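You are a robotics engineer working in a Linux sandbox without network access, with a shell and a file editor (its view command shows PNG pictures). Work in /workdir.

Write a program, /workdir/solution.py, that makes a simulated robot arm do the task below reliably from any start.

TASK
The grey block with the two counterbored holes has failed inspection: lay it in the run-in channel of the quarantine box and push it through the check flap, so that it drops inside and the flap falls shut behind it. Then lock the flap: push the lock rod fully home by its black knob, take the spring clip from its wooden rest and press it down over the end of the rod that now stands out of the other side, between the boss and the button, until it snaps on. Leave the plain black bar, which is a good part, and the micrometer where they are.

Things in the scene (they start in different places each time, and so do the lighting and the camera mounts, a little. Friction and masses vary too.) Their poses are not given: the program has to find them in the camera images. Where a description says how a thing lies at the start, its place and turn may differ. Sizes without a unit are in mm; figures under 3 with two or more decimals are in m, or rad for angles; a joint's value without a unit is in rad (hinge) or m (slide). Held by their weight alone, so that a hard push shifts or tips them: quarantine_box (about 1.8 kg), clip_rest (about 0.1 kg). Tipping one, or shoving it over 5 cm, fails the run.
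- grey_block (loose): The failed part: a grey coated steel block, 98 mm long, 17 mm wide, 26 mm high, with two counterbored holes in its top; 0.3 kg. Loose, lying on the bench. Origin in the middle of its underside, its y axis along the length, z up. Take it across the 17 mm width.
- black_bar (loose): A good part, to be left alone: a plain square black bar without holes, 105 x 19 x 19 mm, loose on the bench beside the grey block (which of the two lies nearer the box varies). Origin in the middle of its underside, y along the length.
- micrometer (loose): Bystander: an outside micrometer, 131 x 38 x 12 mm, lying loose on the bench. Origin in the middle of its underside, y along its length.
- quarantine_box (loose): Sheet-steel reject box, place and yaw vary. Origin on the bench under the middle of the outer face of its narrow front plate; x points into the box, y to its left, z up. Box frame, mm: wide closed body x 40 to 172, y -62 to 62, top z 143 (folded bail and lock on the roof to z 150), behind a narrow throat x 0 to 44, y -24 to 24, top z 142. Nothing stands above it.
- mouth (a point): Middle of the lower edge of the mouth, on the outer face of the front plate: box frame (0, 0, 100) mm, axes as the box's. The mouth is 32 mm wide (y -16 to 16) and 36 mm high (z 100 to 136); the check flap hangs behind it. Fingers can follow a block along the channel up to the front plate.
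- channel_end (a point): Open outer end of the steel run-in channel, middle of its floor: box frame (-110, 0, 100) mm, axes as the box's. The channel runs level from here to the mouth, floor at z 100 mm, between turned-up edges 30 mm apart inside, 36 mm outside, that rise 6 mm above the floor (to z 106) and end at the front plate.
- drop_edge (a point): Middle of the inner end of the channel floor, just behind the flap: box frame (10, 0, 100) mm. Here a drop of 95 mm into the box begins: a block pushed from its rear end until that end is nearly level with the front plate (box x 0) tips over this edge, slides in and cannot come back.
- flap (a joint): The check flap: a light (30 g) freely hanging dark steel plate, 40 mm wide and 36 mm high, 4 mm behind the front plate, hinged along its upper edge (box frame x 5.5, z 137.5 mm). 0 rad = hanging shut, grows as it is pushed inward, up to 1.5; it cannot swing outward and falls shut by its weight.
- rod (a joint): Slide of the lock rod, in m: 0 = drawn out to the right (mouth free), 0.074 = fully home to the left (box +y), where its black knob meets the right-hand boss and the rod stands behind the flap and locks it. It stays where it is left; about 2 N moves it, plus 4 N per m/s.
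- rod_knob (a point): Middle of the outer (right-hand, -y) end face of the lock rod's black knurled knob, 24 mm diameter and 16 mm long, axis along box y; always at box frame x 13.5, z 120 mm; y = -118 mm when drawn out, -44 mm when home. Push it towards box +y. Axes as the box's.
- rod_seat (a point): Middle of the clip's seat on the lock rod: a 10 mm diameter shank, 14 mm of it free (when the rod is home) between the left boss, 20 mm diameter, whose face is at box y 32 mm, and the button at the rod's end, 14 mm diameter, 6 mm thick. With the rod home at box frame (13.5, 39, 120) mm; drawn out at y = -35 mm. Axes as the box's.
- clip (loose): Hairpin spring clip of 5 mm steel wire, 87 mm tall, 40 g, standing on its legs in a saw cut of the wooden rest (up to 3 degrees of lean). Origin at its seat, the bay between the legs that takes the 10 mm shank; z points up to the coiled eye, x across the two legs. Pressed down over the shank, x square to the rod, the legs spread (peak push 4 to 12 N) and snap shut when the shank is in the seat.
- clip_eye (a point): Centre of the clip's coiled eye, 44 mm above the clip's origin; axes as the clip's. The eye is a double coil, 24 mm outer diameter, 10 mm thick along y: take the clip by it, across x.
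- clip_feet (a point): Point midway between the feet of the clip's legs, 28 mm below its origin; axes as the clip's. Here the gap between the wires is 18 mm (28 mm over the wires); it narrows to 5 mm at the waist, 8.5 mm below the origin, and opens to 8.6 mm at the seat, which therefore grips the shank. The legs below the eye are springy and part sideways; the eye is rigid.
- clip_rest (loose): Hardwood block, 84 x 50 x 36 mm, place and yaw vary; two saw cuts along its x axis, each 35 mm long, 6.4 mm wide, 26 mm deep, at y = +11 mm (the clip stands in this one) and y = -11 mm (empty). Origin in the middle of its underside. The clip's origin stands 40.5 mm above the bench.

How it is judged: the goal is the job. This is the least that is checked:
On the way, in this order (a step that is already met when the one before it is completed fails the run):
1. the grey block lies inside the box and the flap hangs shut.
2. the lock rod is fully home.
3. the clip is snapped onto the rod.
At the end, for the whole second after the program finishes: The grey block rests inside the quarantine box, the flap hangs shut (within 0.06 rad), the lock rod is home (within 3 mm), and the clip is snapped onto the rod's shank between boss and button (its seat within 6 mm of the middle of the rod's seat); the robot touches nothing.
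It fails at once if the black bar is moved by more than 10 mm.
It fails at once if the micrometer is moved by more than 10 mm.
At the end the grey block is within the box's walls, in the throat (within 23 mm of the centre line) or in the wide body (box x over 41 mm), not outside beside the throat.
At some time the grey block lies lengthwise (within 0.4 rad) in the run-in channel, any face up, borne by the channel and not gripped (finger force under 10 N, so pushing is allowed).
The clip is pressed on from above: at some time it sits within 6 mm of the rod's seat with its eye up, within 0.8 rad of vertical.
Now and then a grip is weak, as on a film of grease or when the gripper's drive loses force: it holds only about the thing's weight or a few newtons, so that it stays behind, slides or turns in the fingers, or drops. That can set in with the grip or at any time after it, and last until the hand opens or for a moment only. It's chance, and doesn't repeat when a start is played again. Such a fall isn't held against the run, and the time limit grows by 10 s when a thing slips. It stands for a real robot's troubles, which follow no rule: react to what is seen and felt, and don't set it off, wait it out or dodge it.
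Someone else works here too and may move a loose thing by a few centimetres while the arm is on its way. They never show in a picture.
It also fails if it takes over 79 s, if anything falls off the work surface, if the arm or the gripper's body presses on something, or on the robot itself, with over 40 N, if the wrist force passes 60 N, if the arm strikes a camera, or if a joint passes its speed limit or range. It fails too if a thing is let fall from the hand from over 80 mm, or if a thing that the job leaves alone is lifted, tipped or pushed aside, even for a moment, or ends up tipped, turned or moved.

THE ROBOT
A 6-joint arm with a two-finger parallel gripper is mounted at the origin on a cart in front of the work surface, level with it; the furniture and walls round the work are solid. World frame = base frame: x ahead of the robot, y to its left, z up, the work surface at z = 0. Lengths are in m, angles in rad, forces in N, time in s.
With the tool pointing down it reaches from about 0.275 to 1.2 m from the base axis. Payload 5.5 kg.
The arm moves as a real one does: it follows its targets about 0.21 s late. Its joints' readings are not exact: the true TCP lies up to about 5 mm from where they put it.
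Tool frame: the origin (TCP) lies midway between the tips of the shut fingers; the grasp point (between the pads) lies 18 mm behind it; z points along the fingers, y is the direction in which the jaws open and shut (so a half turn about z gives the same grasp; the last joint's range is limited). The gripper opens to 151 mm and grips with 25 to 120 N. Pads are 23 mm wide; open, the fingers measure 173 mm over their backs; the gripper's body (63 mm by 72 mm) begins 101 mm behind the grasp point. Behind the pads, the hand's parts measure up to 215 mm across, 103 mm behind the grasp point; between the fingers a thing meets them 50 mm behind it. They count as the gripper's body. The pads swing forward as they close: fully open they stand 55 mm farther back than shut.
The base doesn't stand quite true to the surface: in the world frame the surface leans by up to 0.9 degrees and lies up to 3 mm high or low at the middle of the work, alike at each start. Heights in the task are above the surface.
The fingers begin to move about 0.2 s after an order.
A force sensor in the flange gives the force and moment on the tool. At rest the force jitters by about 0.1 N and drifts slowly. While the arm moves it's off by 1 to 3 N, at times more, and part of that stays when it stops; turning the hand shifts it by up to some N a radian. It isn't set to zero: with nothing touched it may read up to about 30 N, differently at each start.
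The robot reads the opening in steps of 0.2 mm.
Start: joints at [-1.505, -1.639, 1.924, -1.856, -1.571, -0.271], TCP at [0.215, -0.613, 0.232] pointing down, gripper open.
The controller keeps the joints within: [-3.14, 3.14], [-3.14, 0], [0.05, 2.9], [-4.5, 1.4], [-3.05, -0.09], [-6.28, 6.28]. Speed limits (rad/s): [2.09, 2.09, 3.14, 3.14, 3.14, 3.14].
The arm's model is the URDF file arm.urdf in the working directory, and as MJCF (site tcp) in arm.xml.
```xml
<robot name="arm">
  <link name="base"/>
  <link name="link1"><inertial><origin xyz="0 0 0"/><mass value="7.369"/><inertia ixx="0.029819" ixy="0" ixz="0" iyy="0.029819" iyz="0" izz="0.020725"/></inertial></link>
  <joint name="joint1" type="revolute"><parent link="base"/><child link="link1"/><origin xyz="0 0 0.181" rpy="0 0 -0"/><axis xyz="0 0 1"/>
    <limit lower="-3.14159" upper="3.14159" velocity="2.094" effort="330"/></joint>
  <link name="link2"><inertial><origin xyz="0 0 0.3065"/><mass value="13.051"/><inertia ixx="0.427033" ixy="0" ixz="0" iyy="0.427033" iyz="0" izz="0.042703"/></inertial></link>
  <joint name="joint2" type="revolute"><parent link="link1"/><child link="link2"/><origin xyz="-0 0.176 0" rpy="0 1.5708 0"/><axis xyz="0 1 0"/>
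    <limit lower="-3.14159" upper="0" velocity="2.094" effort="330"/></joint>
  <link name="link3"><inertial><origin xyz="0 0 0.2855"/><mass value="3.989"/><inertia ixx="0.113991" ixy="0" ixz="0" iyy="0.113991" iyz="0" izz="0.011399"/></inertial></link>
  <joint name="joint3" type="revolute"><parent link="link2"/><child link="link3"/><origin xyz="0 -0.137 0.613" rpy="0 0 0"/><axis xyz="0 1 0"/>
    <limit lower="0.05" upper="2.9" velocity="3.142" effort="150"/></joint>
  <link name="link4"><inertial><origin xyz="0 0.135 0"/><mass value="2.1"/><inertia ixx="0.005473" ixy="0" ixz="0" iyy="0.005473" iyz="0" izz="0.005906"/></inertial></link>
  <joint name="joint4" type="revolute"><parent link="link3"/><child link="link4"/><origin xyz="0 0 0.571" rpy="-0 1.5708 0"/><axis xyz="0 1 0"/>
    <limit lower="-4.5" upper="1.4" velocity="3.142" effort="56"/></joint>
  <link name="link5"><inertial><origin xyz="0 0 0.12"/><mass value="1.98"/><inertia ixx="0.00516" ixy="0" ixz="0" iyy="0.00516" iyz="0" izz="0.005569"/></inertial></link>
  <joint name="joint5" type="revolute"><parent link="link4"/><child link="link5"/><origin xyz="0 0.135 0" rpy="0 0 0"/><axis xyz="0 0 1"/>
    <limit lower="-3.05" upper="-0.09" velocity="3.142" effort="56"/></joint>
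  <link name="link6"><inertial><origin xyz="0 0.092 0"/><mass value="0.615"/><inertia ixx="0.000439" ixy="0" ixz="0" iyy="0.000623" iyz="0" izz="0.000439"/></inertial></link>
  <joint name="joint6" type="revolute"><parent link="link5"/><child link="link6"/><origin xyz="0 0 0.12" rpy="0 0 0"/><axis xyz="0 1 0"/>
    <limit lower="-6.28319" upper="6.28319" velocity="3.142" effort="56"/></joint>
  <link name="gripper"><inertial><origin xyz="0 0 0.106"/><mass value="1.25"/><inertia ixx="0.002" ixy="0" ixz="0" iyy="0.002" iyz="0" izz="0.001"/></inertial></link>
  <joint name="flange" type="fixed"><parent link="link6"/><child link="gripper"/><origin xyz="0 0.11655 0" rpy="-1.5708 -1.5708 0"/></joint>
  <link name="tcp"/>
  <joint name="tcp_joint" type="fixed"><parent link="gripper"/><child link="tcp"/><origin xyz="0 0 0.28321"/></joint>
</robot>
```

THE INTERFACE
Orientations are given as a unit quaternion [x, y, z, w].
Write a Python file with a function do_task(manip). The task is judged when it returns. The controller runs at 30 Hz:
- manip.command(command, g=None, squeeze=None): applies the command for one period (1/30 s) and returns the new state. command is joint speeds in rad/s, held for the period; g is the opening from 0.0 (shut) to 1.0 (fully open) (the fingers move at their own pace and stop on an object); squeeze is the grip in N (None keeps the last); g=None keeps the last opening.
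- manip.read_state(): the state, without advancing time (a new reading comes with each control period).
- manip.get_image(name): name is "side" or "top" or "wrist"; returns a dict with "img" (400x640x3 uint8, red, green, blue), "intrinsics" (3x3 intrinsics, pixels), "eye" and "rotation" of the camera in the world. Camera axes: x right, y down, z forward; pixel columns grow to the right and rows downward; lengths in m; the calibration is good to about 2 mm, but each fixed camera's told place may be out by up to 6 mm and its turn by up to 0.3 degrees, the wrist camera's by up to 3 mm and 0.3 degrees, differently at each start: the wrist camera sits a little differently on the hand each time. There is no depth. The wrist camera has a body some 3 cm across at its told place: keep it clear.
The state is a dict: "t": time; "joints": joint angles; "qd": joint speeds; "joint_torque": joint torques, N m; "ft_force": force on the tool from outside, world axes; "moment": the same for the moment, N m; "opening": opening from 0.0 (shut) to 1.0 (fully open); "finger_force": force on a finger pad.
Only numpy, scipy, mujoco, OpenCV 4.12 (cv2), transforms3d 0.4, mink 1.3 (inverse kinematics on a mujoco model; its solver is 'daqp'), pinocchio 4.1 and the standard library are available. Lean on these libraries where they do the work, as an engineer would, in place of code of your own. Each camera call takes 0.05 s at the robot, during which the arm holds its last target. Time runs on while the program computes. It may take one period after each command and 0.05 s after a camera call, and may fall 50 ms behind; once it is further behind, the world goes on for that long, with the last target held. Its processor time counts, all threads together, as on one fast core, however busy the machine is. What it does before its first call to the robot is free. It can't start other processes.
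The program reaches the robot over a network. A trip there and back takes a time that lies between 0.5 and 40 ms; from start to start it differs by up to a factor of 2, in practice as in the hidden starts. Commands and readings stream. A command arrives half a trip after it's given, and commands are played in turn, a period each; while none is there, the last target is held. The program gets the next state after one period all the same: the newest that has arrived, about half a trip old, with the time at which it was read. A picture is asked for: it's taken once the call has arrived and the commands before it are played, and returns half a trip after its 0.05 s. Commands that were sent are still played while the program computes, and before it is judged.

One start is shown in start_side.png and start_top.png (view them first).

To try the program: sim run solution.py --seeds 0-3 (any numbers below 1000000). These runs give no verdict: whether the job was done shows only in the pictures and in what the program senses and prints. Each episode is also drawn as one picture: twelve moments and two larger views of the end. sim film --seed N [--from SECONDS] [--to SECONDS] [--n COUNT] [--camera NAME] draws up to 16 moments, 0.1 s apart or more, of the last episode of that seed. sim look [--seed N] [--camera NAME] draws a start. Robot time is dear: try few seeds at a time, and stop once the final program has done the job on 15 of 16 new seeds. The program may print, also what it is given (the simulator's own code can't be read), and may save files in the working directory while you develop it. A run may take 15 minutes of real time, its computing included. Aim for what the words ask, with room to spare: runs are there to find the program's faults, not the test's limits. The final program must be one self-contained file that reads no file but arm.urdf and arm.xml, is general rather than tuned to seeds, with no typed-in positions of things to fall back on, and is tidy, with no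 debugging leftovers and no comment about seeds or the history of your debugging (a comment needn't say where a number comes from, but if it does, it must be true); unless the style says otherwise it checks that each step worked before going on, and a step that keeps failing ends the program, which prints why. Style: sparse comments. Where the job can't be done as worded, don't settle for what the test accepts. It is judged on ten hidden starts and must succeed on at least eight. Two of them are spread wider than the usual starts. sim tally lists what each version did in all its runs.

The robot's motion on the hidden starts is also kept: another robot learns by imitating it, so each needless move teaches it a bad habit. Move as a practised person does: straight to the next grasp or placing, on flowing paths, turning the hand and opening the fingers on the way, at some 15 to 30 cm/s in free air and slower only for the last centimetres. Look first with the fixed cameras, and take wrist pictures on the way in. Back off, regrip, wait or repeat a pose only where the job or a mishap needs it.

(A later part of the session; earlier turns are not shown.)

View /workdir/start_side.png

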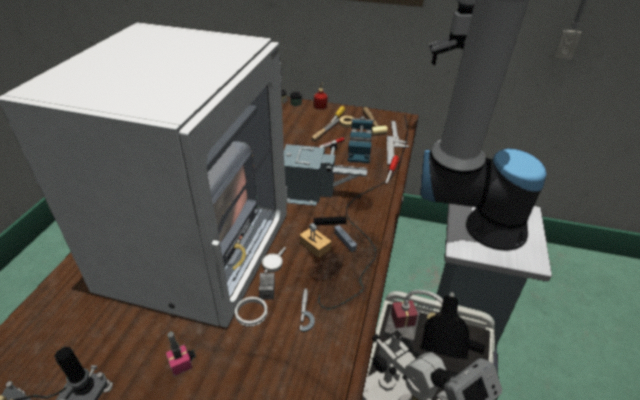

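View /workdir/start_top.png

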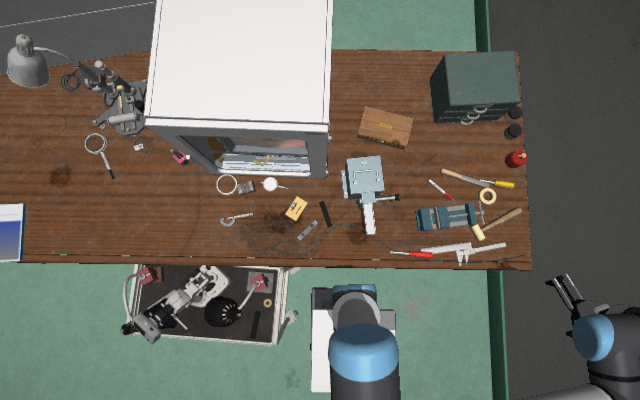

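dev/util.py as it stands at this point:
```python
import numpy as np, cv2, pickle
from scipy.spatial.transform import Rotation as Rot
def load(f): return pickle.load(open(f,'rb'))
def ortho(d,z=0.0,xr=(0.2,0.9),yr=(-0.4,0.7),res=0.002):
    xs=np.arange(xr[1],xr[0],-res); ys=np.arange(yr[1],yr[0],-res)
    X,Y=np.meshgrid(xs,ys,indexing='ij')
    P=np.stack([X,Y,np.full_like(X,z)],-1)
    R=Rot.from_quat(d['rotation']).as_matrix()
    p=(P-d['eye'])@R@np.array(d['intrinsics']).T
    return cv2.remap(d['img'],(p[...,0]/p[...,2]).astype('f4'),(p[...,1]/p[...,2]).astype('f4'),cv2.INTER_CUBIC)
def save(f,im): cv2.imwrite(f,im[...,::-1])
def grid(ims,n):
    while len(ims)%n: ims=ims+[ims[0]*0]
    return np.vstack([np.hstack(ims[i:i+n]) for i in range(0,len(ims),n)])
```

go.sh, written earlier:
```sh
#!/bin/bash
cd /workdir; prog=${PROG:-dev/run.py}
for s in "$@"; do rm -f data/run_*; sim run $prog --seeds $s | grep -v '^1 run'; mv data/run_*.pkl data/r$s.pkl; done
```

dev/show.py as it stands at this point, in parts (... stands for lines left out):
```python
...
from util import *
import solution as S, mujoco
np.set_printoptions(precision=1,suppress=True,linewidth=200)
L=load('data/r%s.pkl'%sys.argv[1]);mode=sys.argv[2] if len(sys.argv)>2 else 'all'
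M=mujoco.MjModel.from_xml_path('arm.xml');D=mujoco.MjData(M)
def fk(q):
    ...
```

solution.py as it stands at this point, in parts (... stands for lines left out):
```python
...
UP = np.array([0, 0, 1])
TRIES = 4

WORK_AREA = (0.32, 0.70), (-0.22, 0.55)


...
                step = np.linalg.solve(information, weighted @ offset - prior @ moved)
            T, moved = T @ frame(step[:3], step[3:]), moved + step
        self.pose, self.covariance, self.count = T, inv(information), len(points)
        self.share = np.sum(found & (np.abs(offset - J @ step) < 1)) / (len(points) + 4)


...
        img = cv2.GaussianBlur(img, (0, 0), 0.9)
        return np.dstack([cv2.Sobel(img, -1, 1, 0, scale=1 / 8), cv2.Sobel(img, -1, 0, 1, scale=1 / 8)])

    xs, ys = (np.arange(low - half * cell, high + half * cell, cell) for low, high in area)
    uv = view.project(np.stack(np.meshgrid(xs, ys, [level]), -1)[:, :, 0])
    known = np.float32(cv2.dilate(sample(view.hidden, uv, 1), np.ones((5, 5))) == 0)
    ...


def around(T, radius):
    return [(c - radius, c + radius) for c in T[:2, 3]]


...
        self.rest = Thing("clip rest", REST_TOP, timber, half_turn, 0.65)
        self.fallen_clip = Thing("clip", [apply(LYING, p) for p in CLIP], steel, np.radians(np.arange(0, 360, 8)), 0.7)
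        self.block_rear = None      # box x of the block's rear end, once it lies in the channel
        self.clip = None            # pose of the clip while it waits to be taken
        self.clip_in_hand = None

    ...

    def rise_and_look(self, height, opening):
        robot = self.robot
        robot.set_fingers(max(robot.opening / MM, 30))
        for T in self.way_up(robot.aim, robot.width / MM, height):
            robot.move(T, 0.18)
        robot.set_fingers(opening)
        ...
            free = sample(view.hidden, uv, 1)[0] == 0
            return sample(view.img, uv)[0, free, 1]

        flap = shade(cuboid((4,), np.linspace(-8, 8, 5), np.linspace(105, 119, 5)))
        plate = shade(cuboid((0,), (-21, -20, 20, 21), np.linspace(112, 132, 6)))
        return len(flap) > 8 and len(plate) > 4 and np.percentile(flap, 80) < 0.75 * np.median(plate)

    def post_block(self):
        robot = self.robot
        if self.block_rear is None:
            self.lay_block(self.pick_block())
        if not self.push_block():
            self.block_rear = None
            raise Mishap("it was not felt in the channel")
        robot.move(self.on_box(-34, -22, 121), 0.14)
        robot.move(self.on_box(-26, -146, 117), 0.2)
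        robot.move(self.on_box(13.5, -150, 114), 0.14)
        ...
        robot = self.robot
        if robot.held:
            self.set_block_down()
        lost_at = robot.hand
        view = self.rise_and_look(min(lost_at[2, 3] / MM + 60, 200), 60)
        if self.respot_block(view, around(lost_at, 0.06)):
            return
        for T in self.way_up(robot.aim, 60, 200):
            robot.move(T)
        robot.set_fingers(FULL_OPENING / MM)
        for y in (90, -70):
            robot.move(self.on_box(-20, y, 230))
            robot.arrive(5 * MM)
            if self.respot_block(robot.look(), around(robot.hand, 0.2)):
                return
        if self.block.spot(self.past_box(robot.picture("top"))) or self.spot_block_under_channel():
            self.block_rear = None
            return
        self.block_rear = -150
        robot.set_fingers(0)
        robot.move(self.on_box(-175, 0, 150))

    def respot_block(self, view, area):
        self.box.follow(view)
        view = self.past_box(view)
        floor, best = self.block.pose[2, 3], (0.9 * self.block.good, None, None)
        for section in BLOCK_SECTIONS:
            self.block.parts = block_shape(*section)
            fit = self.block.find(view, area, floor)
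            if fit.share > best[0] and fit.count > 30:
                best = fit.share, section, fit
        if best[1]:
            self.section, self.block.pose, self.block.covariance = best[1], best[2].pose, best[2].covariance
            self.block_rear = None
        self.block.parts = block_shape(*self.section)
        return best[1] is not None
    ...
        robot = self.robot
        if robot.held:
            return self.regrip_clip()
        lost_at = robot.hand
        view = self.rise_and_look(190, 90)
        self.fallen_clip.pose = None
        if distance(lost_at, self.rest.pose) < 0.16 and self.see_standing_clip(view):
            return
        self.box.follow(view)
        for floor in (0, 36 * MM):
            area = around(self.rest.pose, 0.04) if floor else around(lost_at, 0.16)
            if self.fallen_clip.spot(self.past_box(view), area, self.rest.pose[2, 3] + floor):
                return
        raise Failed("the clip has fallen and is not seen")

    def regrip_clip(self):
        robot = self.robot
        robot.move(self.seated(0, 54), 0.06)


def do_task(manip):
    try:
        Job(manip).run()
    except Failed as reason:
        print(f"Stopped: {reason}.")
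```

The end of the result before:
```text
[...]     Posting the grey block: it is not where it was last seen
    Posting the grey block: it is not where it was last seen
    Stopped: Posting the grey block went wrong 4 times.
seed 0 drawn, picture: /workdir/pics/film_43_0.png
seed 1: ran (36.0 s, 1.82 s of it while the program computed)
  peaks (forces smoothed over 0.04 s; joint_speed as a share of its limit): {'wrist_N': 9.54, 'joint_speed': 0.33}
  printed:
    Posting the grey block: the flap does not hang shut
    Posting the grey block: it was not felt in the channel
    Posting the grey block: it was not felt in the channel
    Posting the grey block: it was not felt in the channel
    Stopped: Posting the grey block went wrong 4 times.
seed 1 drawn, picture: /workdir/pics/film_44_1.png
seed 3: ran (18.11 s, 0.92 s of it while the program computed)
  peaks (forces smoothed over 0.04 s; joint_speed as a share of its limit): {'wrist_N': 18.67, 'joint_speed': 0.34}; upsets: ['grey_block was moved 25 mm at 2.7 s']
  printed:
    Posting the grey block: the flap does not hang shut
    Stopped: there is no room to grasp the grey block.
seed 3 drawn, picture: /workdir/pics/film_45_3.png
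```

```bash
cd /workdir/dev; python3 show.py 0 a 9,10,11,12,13,14 | awk '$2>11 && $2<22' | head -70
```

View /workdir/pics/a.png

```text
9 12.7 steel 11 0.77 225 [533.8 -77.6  -0.8] [-11.6  -0.1  -0.1] 
10 13.6 steel 11 0.74 320 [534.1 -77.   -2. ] [-11.4   0.1  -0.1] 
10 13.6 grey 1 0.35 80 [ 506.  -256.6   -0.5] [7.6 0.  0. ] 
10 13.6 grey 1 0.25 81 [ 465.9 -263.5   -0.7] [-82.5   0.    0. ] 
10 13.6 grey 1 0.29 81 [ 489.8 -258.8   -0.7] [ 7.8 -0.  -0. ] 
10 13.6 grey 1 0.00 33 [ 545.7 -140.9   -0.8] [-82.5   0.    0. ] 
10 13.6 grey 1 0.36 83 [ 506.2 -261.4   -0.9] [ 7.4 -0.   0. ] 
10 13.6 grey 1 0.27 84 [ 492.3 -263.1   -0.7] [7.6 0.  0. ] 
10 13.6 grey 1 0.19 81 [ 524.6 -258.8   -0.8] [ 7.7  0.  -0. ] 
10 13.6 grey 1 0.24 85 [ 470.5 -263.2   -0.7] [-82.4   0.    0. ] 
11 15.2 steel 11 0.61 273 [533.7 -76.6  -1.7] [-11.4   0.   -0.1] 
11 15.2 steel 11 0.67 273 [533.4 -76.4  -0. ] [-11.3  -0.2  -0.3] 
11 15.2 steel 11 0.34 302 [511.2 -71.9  -0. ] [-11.2  -0.3  -0.3] 
11 15.2 grey 1 0.40 56 [718.  123.7  -0.7] [-2.6  0.  -0. ] 
11 15.2 grey 1 0.49 59 [678.5 166.3  -0.7] [-91.4   0.   -0. ] 
11 15.2 grey 1 0.29 64 [680.2 210.6  -0.4] [-94.   -0.   -0.1] 
11 15.2 grey 1 0.42 60 [679.3 195.7  -0.7] [-91.4  -0.   -0. ] 
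11 15.2 grey 1 0.43 57 [718.  128.2  -0.7] [-2.6  0.  -0. ] 
11 15.2 grey 1 0.56 59 [683.  166.2  -0.6] [-91.5   0.   -0. ] 
11 15.2 grey 1 0.70 60 [684.1 220.6  -0.2] [-91.3   0.   -0. ] 
11 15.2 grey 1 0.62 59 [683.7 199.4  -0.4] [-91.4   0.   -0. ] 
12 16.5 steel 11 0.75 238 [533.8 -77.3  -1.4] [-11.5  -0.1  -0.2] 
12 16.5 grey 1 0.39 76 [ 392.6 -345.5   -0.5] [-81.7  -0.   -0. ] 
12 16.5 grey 1 0.23 76 [ 387.6 -314.7   -0.8] [-88.3  -0.    0. ] 
12 16.5 grey 1 0.28 77 [ 387.7 -314.2   -0.6] [-89.9   0.   -0. ] 
12 16.5 grey 1 0.26 76 [ 387.9 -273.2   -0.9] [-92.8  -0.   -0.1] 
12 16.5 grey 1 0.29 78 [ 391.2 -358.    -0.8] [-83.6   0.1  -0.1] 
12 16.5 grey 1 0.34 79 [ 384.4 -315.1   -1.3] [-80.1   0.1  -0.1] 
12 16.5 grey 1 0.23 79 [ 390.6 -297.3   -0.8] [86.4  0.   0. ] 
12 16.5 grey 1 0.80 42 [ 298.6 -332.9   -0.8] [-90.3   0.    0. ] 
13 17.7 steel 11 0.49 157 [532.1 -78.9  -1.7] [-11.   -0.   -0.2] 
13 17.7 steel 11 0.59 153 [534.4 -77.8  -6.4] [-10.9   0.2  -0.8] 
13 17.7 steel 11 0.33 156 [526.9 -78.7  -2.5] [-10.7  -0.8  -1. ] 
13 17.7 grey 1 0.38 76 [ 296.9 -333.4   -1.3] [-90.1  -0.   -0. ] 
13 17.7 grey 1 0.38 75 [ 296.9 -336.2   -0.8] [-90.1  -0.   -0. ] 
13 17.7 grey 1 0.37 79 [ 297.1 -294.7   -0.8] [-90.2  -0.   -0. ] 
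14 18.3 steel 11 0.00 0 [534.4 -77.8  -6.4] [-10.9   0.2  -0.8] 
14 18.3 steel 11 0.00 0 [555.4 -18.3  -6.4] [-4.  0.  0.] 
14 18.3 steel 11 0.00 0 [530.9 -18.3  -6.4] [-4.  0.  0.] 
14 18.3 grey 1 0.37 90 [ 296.3 -333.4   -1.6] [-90.1  -0.   -0. ] 
14 18.3 grey 1 0.48 84 [ 295.9 -382.    -0.8] [-90.8  -0.   -0. ] 
14 18.3 grey 1 0.39 89 [ 296.3 -340.6   -0.8] [-90.  -0.  -0.] 
15 18.7 steel 11 0.00 0 [534.4 -77.8  -6.4] [-10.9   0.2  -0.8] 
15 18.7 steel 11 0.00 0 [ 590.4 -140.8   -6.4] [-7.5  0.   0. ] 
15 18.7 steel 11 0.00 0 [ 548.4 -126.8   -6.4] [2.8 0.  0. ] 
15 18.7 grey 1 0.38 100 [ 296.  -333.4   -1.7] [-90.4   0.   -0. ] 
15 18.7 grey 1 0.48 96 [ 296.  -365.5   -0.8] [-89.9  -0.    0. ] 
15 18.7 grey 1 0.38 100 [ 296.  -337.6   -0.8] [-90.3  -0.   -0. ] 
16 19.0 steel 11 0.00 0 [534.4 -77.8  -6.4] [-10.9   0.2  -0.8] 
16 19.0 steel 11 0.00 0 [ 502.9 -109.3   -6.4] [-4.  0.  0.] 
16 19.0 steel 11 0.00 0 [ 527.4 -140.8   -6.4] [-0.6  0.   0. ] 
16 19.0 grey 1 0.38 111 [ 296.4 -333.3   -1.6] [-89.9  -0.   -0. ] 
16 19.0 grey 1 0.39 127 [ 296.8 -264.5   -0.8] [-90.7  -0.   -0. ] 
16 19.0 grey 1 0.38 114 [ 296.4 -319.2   -0.8] [-89.9  -0.   -0. ] 
17 20.0 steel 11 0.00 0 [534.4 -77.8  -6.4] [-10.9   0.2  -0.8] 
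17 20.0 steel 11 0.00 0 [ 600.9 -137.3   -6.4] [-24.7   0.    0. ] 
17 20.0 steel 11 0.00 0 [ 576.4 -140.8   -6.4] [-7.5  0.   0. ] 
17 20.0 grey 1 0.48 87 [ 300.4 -369.9   -0.8] [-89.8   0.    0. ] 
17 20.0 grey 1 0.41 89 [ 300.4 -351.6   -0.8] [-89.8  -0.   -0. ] 
17 20.0 grey 1 0.40 90 [ 300.4 -335.7   -0.8] [-90.   -0.   -0.1] 
17 20.0 grey 1 0.40 92 [ 300.5 -317.1   -0.8] [-90.5  -0.   -0. ] 
17 20.0 grey 1 0.47 89 [ 295.9 -375.1   -0.9] [-89.8   0.    0. ] 
17 20.0 grey 1 0.38 91 [ 295.9 -357.8   -0.9] [-89.8   0.    0. ] 
17 20.0 grey 1 0.38 94 [ 295.9 -334.8   -0.8] [-90.1  -0.   -0. ] 
17 20.0 grey 1 0.38 97 [ 296.  -316.3   -0.8] [-90.5  -0.   -0. ]
```

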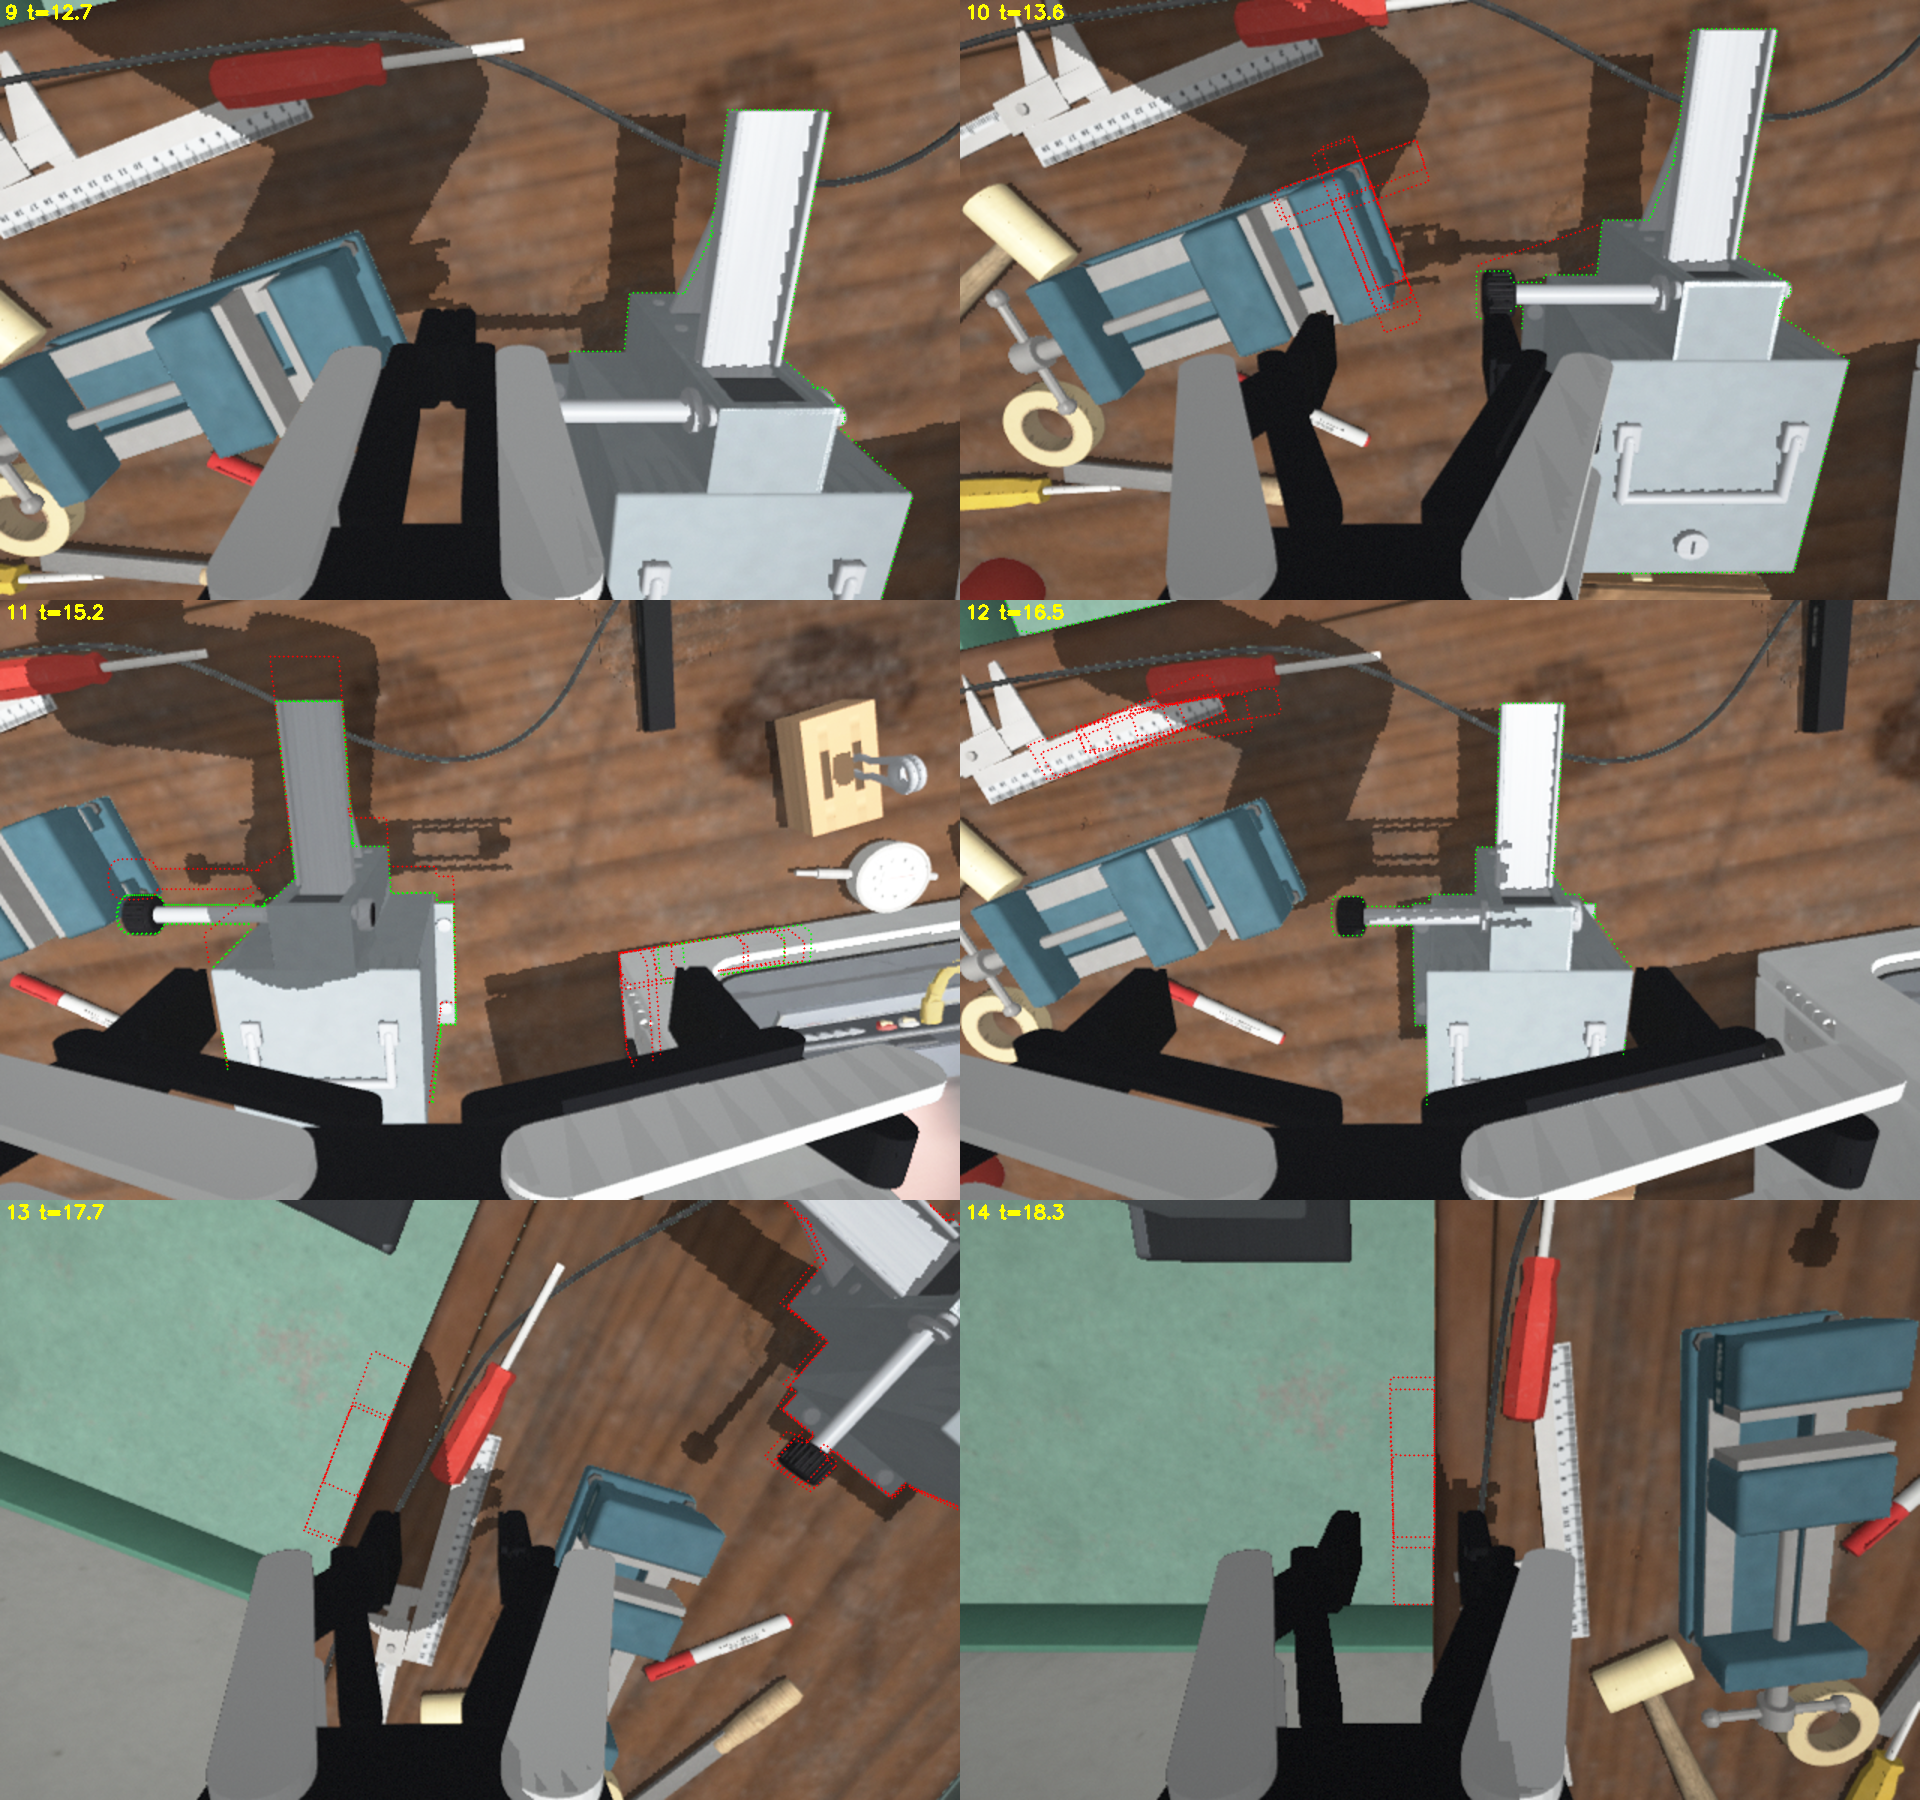

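```bash
cd /workdir; python3 - <<'E'
s=open('solution.py').read()
def rep(a,b):
    global s
    assert s.count(a)==1,(s.count(a),a); s=s.replace(a,b)
rep("np.linspace(-8, 8, 5), np.linspace(105, 119, 5)","np.linspace(-7, 7, 5), np.linspace(109, 121, 5)")
rep("np.percentile(flap, 80) < 0.75","np.median(flap) < 0.8")
rep("np.abs(offset - J @ step) < 1))","np.abs(offset - J @ step) < 1.3))")
rep('''    return [(c - radius, c + radius) for c in T[:2, 3]]''','''    return [np.clip((c - radius, c + radius), *limits) for c, limits in zip(T[:2, 3], WORK_AREA)]''')
rep("WORK_AREA = (0.32, 0.70), (-0.22, 0.55)","WORK_AREA = (0.33, 0.70), (-0.24, 0.58)")
rep("high + half * cell, cell)","high + (half + 1) * cell, cell)")
rep('''        if not self.push_block():
            self.block_rear = None
            raise Mishap("it was not felt in the channel")
''','''        self.block_pushed |= self.push_block()
        if not self.block_pushed:
            raise Mishap("it was not felt in the channel")
''')
rep('''        self.clip = None            #''','''        self.block_pushed = False
        self.clip = None            #''')
rep('''        lost_at = robot.hand
        view = self.rise_and_look(min(lost_at[2, 3] / MM + 60, 200), 60)
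        if self.respot_block(view, around(lost_at, 0.06)):
            return
        for T in self.way_up(robot.aim, 60, 200):
            robot.move(T)
        robot.set_fingers(FULL_OPENING / MM)
        for y in (90, -70):
            robot.move(self.on_box(-20, y, 230))
            robot.arrive(5 * MM)
            if self.respot_block(robot.look(), around(robot.hand, 0.2)):
                return
        if self.block.spot(self.past_box(robot.picture("top"))) or self.spot_block_under_channel():
            self.block_rear = None
            return
        self.block_rear = -150
        robot.set_fingers(0)
        robot.move(self.on_box(-175, 0, 150))

    def respot_block(self, view, area):
        self.box.follow(view)
        view = self.past_box(view)
        floor, best = self.block.pose[2, 3], (0.9 * self.block.good, None, None)
''','''        if self.block_pushed:
            self.rise_and_look(165, 0)
        elif self.look_for_block():
            self.block_rear = None
            return
        # Not on the bench, so still in the channel: push from behind its end.
        self.block_rear = -145
        robot.set_fingers(0)
        robot.move(self.on_box(-170, 0, 165))

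    def look_for_block(self):
        robot = self.robot
        lost_at = robot.hand
        view = self.rise_and_look(min(lost_at[2, 3] / MM + 70, 200), 60)
        if self.respot_block(view, around(lost_at, 0.07)):
            return True
        for T in self.way_up(robot.aim, 60, 200):
            robot.move(T)
        robot.set_fingers(FULL_OPENING / MM)
        for y in (90, -70):
            robot.move(self.on_box(-20, y, 230))
            robot.arrive(5 * MM)
            if self.respot_block(robot.look(), around(robot.hand, 0.2)):
                return True
        return self.block.spot(self.past_box(robot.picture("top"))) or self.spot_block_under_channel()

    def respot_block(self, view, area):
        """Search a wrist picture for the block, which may have fallen on its side."""
        self.box.follow(view)
        view = self.past_box(view)
        floor, best = self.block.pose[2, 3], (self.block.good, None, None)
''')
rep("if fit.share > best[0] and fit.count > 30:","if fit.share > best[0] and fit.count > 45 and clearance(fit.pose[None, :3, 3], self.solids()) > 0:")
rep('''best[2].covariance
            self.block_rear = None
''','''best[2].covariance
''')
rep('''        robot.set_fingers(max(robot.opening / MM, 30))
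        for T in self.way_up(robot.aim, robot.width / MM, height):''','''        robot.set_fingers(robot.opening / MM + 8 * (robot.state["finger_force"] > 3))
        for T in self.way_up(robot.aim, robot.width / MM, height):''')
open('solution.py','w').write(s)
E
cd dev; cat > t3.py <<'E'
import sys,os,time; sys.path.insert(0,'/workdir'); os.chdir('/workdir')
from util import *
import solution as S
for sd in sys.argv[1:]:
    L=load('data/r%s.pkl'%sd)
    for f in L['fits']:
        if f['hand'] is None or len(f['parts'])!=11: continue
        h=np.linalg.inv(f['T'])@f['hand']
        if h[1,3]<-.1 and h[2,3]<.13:
            d=L['pics'][f['i']][2];v=S.View(d['img'],d['intrinsics'],f['cam']);v.hidden=np.unpackbits(f['hid']).reshape(400,640)
            o=[]
            for P in (S.cuboid((4,), np.linspace(-7, 7, 5), np.linspace(109, 121, 5)),S.cuboid((0,), (-21, -20, 20, 21), np.linspace(112, 132, 6))):
                uv=v.project(S.apply(f['T'],P))[None];fr=S.sample(v.hidden,uv,1)[0]==0;a=S.sample(v.img,uv)[0,fr,1];o+=[len(a),np.percentile(a,[10,50,90])]
            print(sd,*o,'%.2f'%(o[1][1]/o[3][1]));break
E
python3 t3.py 0 1 3; cd ..; dev/go.sh 3; cd dev; python3 show.py 3
```

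View /workdir/pics/a.png

View /workdir/pics/b.png

```text
0 25 [57. 58. 59.] 24 [ 99. 102. 105.] 0.57
1 25 [88.4 90.  91. ] 24 [105.  106.  107.7] 0.85
3 25 [52.4 54.  57. ] 24 [90. 95. 96.] 0.57
seed 3: ran (26.0 s, 0.57 s of it while the program computed)
  peaks (forces smoothed over 0.04 s; joint_speed as a share of its limit): {'wrist_N': 23.39, 'joint_speed': 0.34}; upsets: ['grey_block was moved 25 mm at 2.7 s']
  printed:
    Done: the block is in the box, the rod is home and the clip is on.
seed 3 drawn, picture: /workdir/pics/film_46_3.png
0 0.0 dark 2 0.95 164 [ -0.2  -0.3 -56.4] [-0.1 -0.   0. ] 
2 2.8 steel 11 0.73 156 [530.3 -95.    2.7] [ 2.5  0.1 -0.4] 
2 2.8 grey 1 0.00 0 [499.8 -34.9   0. ] [61.1  0.   0. ] 
2 2.8 grey 1 0.00 0 [499.8   7.1   0. ] [61.1  0.   0. ] 
2 2.8 grey 1 0.00 0 [482.3 -24.4   0. ] [61.1  0.   0. ] 
3 3.2 steel 11 0.85 275 [533.7 -93.2   0.2] [ 1.7  0.1 -0.1] 
3 3.2 grey 1 0.00 40 [499.9 -34.6   0. ] [61.1  0.   0. ] 
3 3.2 grey 1 0.06 14 [ 569.7 -104.9   -0. ] [91.1 -0.  -0. ] 
3 3.2 grey 1 0.76 13 [464.6 -56.2   0. ] [60.6  0.   0. ] 
4 3.8 steel 11 0.82 354 [534.1 -92.2  -0.8] [ 1.6  0.1 -0.1] 
4 3.8 grey 1 0.04 71 [493.5 -31.4   0. ] [61.2  0.  -0. ] 
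4 3.8 grey 1 0.66 54 [490.5  -8.3   0.3] [60.7 -0.  -0.2] 
4 3.8 grey 1 0.49 61 [456.2 -63.3   0.1] [56.2  0.  -0.1] 
5 4.0 steel 11 0.81 352 [534.3 -92.   -0.9] [ 1.6  0.  -0.1] 
5 4.0 grey 1 0.66 58 [490.5  -8.2   0.4] [60.9  0.  -0.2] 
5 4.0 grey 1 0.49 43 [485.7  -5.9   0.5] [67.5  0.  -0.1] 
5 4.0 grey 1 0.46 70 [459.9 -57.2   0.4] [56.5 -0.  -0. ] 
6 4.3 steel 11 0.74 331 [534.2 -92.2  -1.2] [ 1.5  0.2 -0.1] 
6 4.3 grey 1 0.71 74 [490.5  -8.1  -0.1] [60.9  0.  -0.2] 
6 4.3 grey 1 0.69 74 [490.4  -8.   -0. ] [60.9  0.   0. ] 
6 4.3 grey 1 0.44 84 [482.1 -20.7   0.7] [58.5  0.  -0. ] 
7 4.7 steel 11 0.64 297 [533.8 -92.3  -1.8] [1.2 0.1 0. ] 
7 4.7 steel 11 0.68 297 [534.  -92.1  -2.9] [1.2 0.  0.5] 
7 4.7 steel 11 0.42 261 [509.7 -92.2  -1.9] [1.6 0.1 0.4] 
7 4.7 grey 1 0.80 106 [490.4  -8.   -0.6] [60.9  0.  -0.4] 
8 6.6 steel 11 0.68 342 [533.9 -92.4  -2.3] [1.2 0.  0.2] 
8 6.6 steel 11 0.69 341 [534.  -92.3  -2.5] [1.2 0.  0.4] 
8 6.6 steel 11 0.23 342 [527.7 -85.5  -0.2] [6.  0.1 0.7] 
8 6.6 grey 1 0.72 75 [488.5 -13.9  72.1] [57.1 -0.4 -0.4] inhand [10.2 -0.  16.6] [-180.    15.4  179.9]
8 6.6 grey 1 0.74 76 [488.6 -13.8  71.7] [57.1 -1.1 -0.4] inhand [ 9.9 -0.1 17. ] [180.   16.1 180. ]
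8 6.6 grey 1 0.72 75 [487.6 -15.1  73.6] [56.8  4.6 -0.6] inhand [12.   0.1 15.5] [-179.7   10.4  179.8]
8 6.6 grey 1 0.72 75 [489.7 -12.3  71.9] [57.4 -8.1 -0.3] inhand [ 8.1 -0.1 16.3] [179.7  23.1 180. ]
8 6.6 grey 1 0.67 72 [486.4 -16.2  77.7] [56.5 16.9 -1. ] inhand [14.6  0.5 11.9] [-179.5   -1.9  179.5]
8 6.6 grey 1 0.72 77 [490.8 -10.6  74.6] [ 57.5 -16.6  -0.4] inhand [ 6.9 -0.2 13.2] [179.6  31.7 179.9]
9 7.2 steel 11 0.72 275 [534.2 -92.6  -1.9] [1.6 0.  0.2] 
9 7.2 grey 1 0.84 47 [473.8 -55.2 138. ] [29.  -0.1 -0.1] inhand [10.2 -0.  16.6] [-180.    15.2  180. ]
10 12.7 steel 11 0.77 229 [533.6 -93.7  -1.6] [ 1.4 -0.2  0.2] 
11 14.6 steel 11 0.86 246 [533.9 -92.6  -1.6] [ 1.5 -0.2  0. ] 
11 14.6 steel 2 0.85 42 [531.8 -18.7  -1.6] [ 1.5 -0.2  0. ] 
12 17.2 timber 1 0.92 47 [450.3 366.1   1.2] [ 1.9 -0.   0. ] 
12 17.2 steel 5 0.00 0 [449.9 377.   85.7] [ 1.9 -0.   0. ] 
12 17.2 steel 5 0.00 0 [450.6 355.   85.7] [-178.1    0.    -0. ] 
13 17.5 timber 1 0.67 83 [449.9 359.6   1.8] [1.9 0.  0. ] 
13 17.5 steel 5 0.87 73 [450.1 376.8  86.4] [ 1.9 -0.1 -1.8] 
14 17.9 timber 1 0.66 93 [449.6 361.2   1.1] [ 1.8 -0.   0. ] 
14 17.9 steel 5 0.88 81 [449.8 377.3  85.8] [ 1.9  0.2 -2. ] 
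15 21.0 steel 11 0.74 112 [532.7 -89.6  -1.5] [ 0.6 -0.2  0.2] 
15 21.0 steel 9 0.82 98 [523.6  91.8 203.8] [ 1.6 -0.2  1.8] inhand [  0.2  -0.  -10.7] [ -90.1   -0.  -179.8]
16 21.4 steel 11 0.90 294 [533.5 -90.   -1.3] [ 1.1 -0.2  0.2] 
16 21.4 steel 9 0.95 95 [542.4   5.  220.5] [ 1.3 -0.3  1.7] inhand [  0.3  -0.  -11.1] [ -90.1   -0.1 -179.9]
17 21.6 steel 11 0.93 417 [533.8 -90.4  -1.4] [ 1.  -0.2  0. ] 
17 21.6 steel 9 0.96 94 [544.9 -30.7 219.1] [ 0.9 -0.2  0.9] inhand [  0.4  -0.  -11.4] [ -90.1   -0.1 -179.8]
18 24.6 steel 11 0.91 336 [533.9 -90.4  -1.5] [ 1.  -0.2  0. ] 
18 24.6 steel 5 0.79 63 [546.3 -51.9 118.7] [ 1.1 -0.6 -2.3]
```

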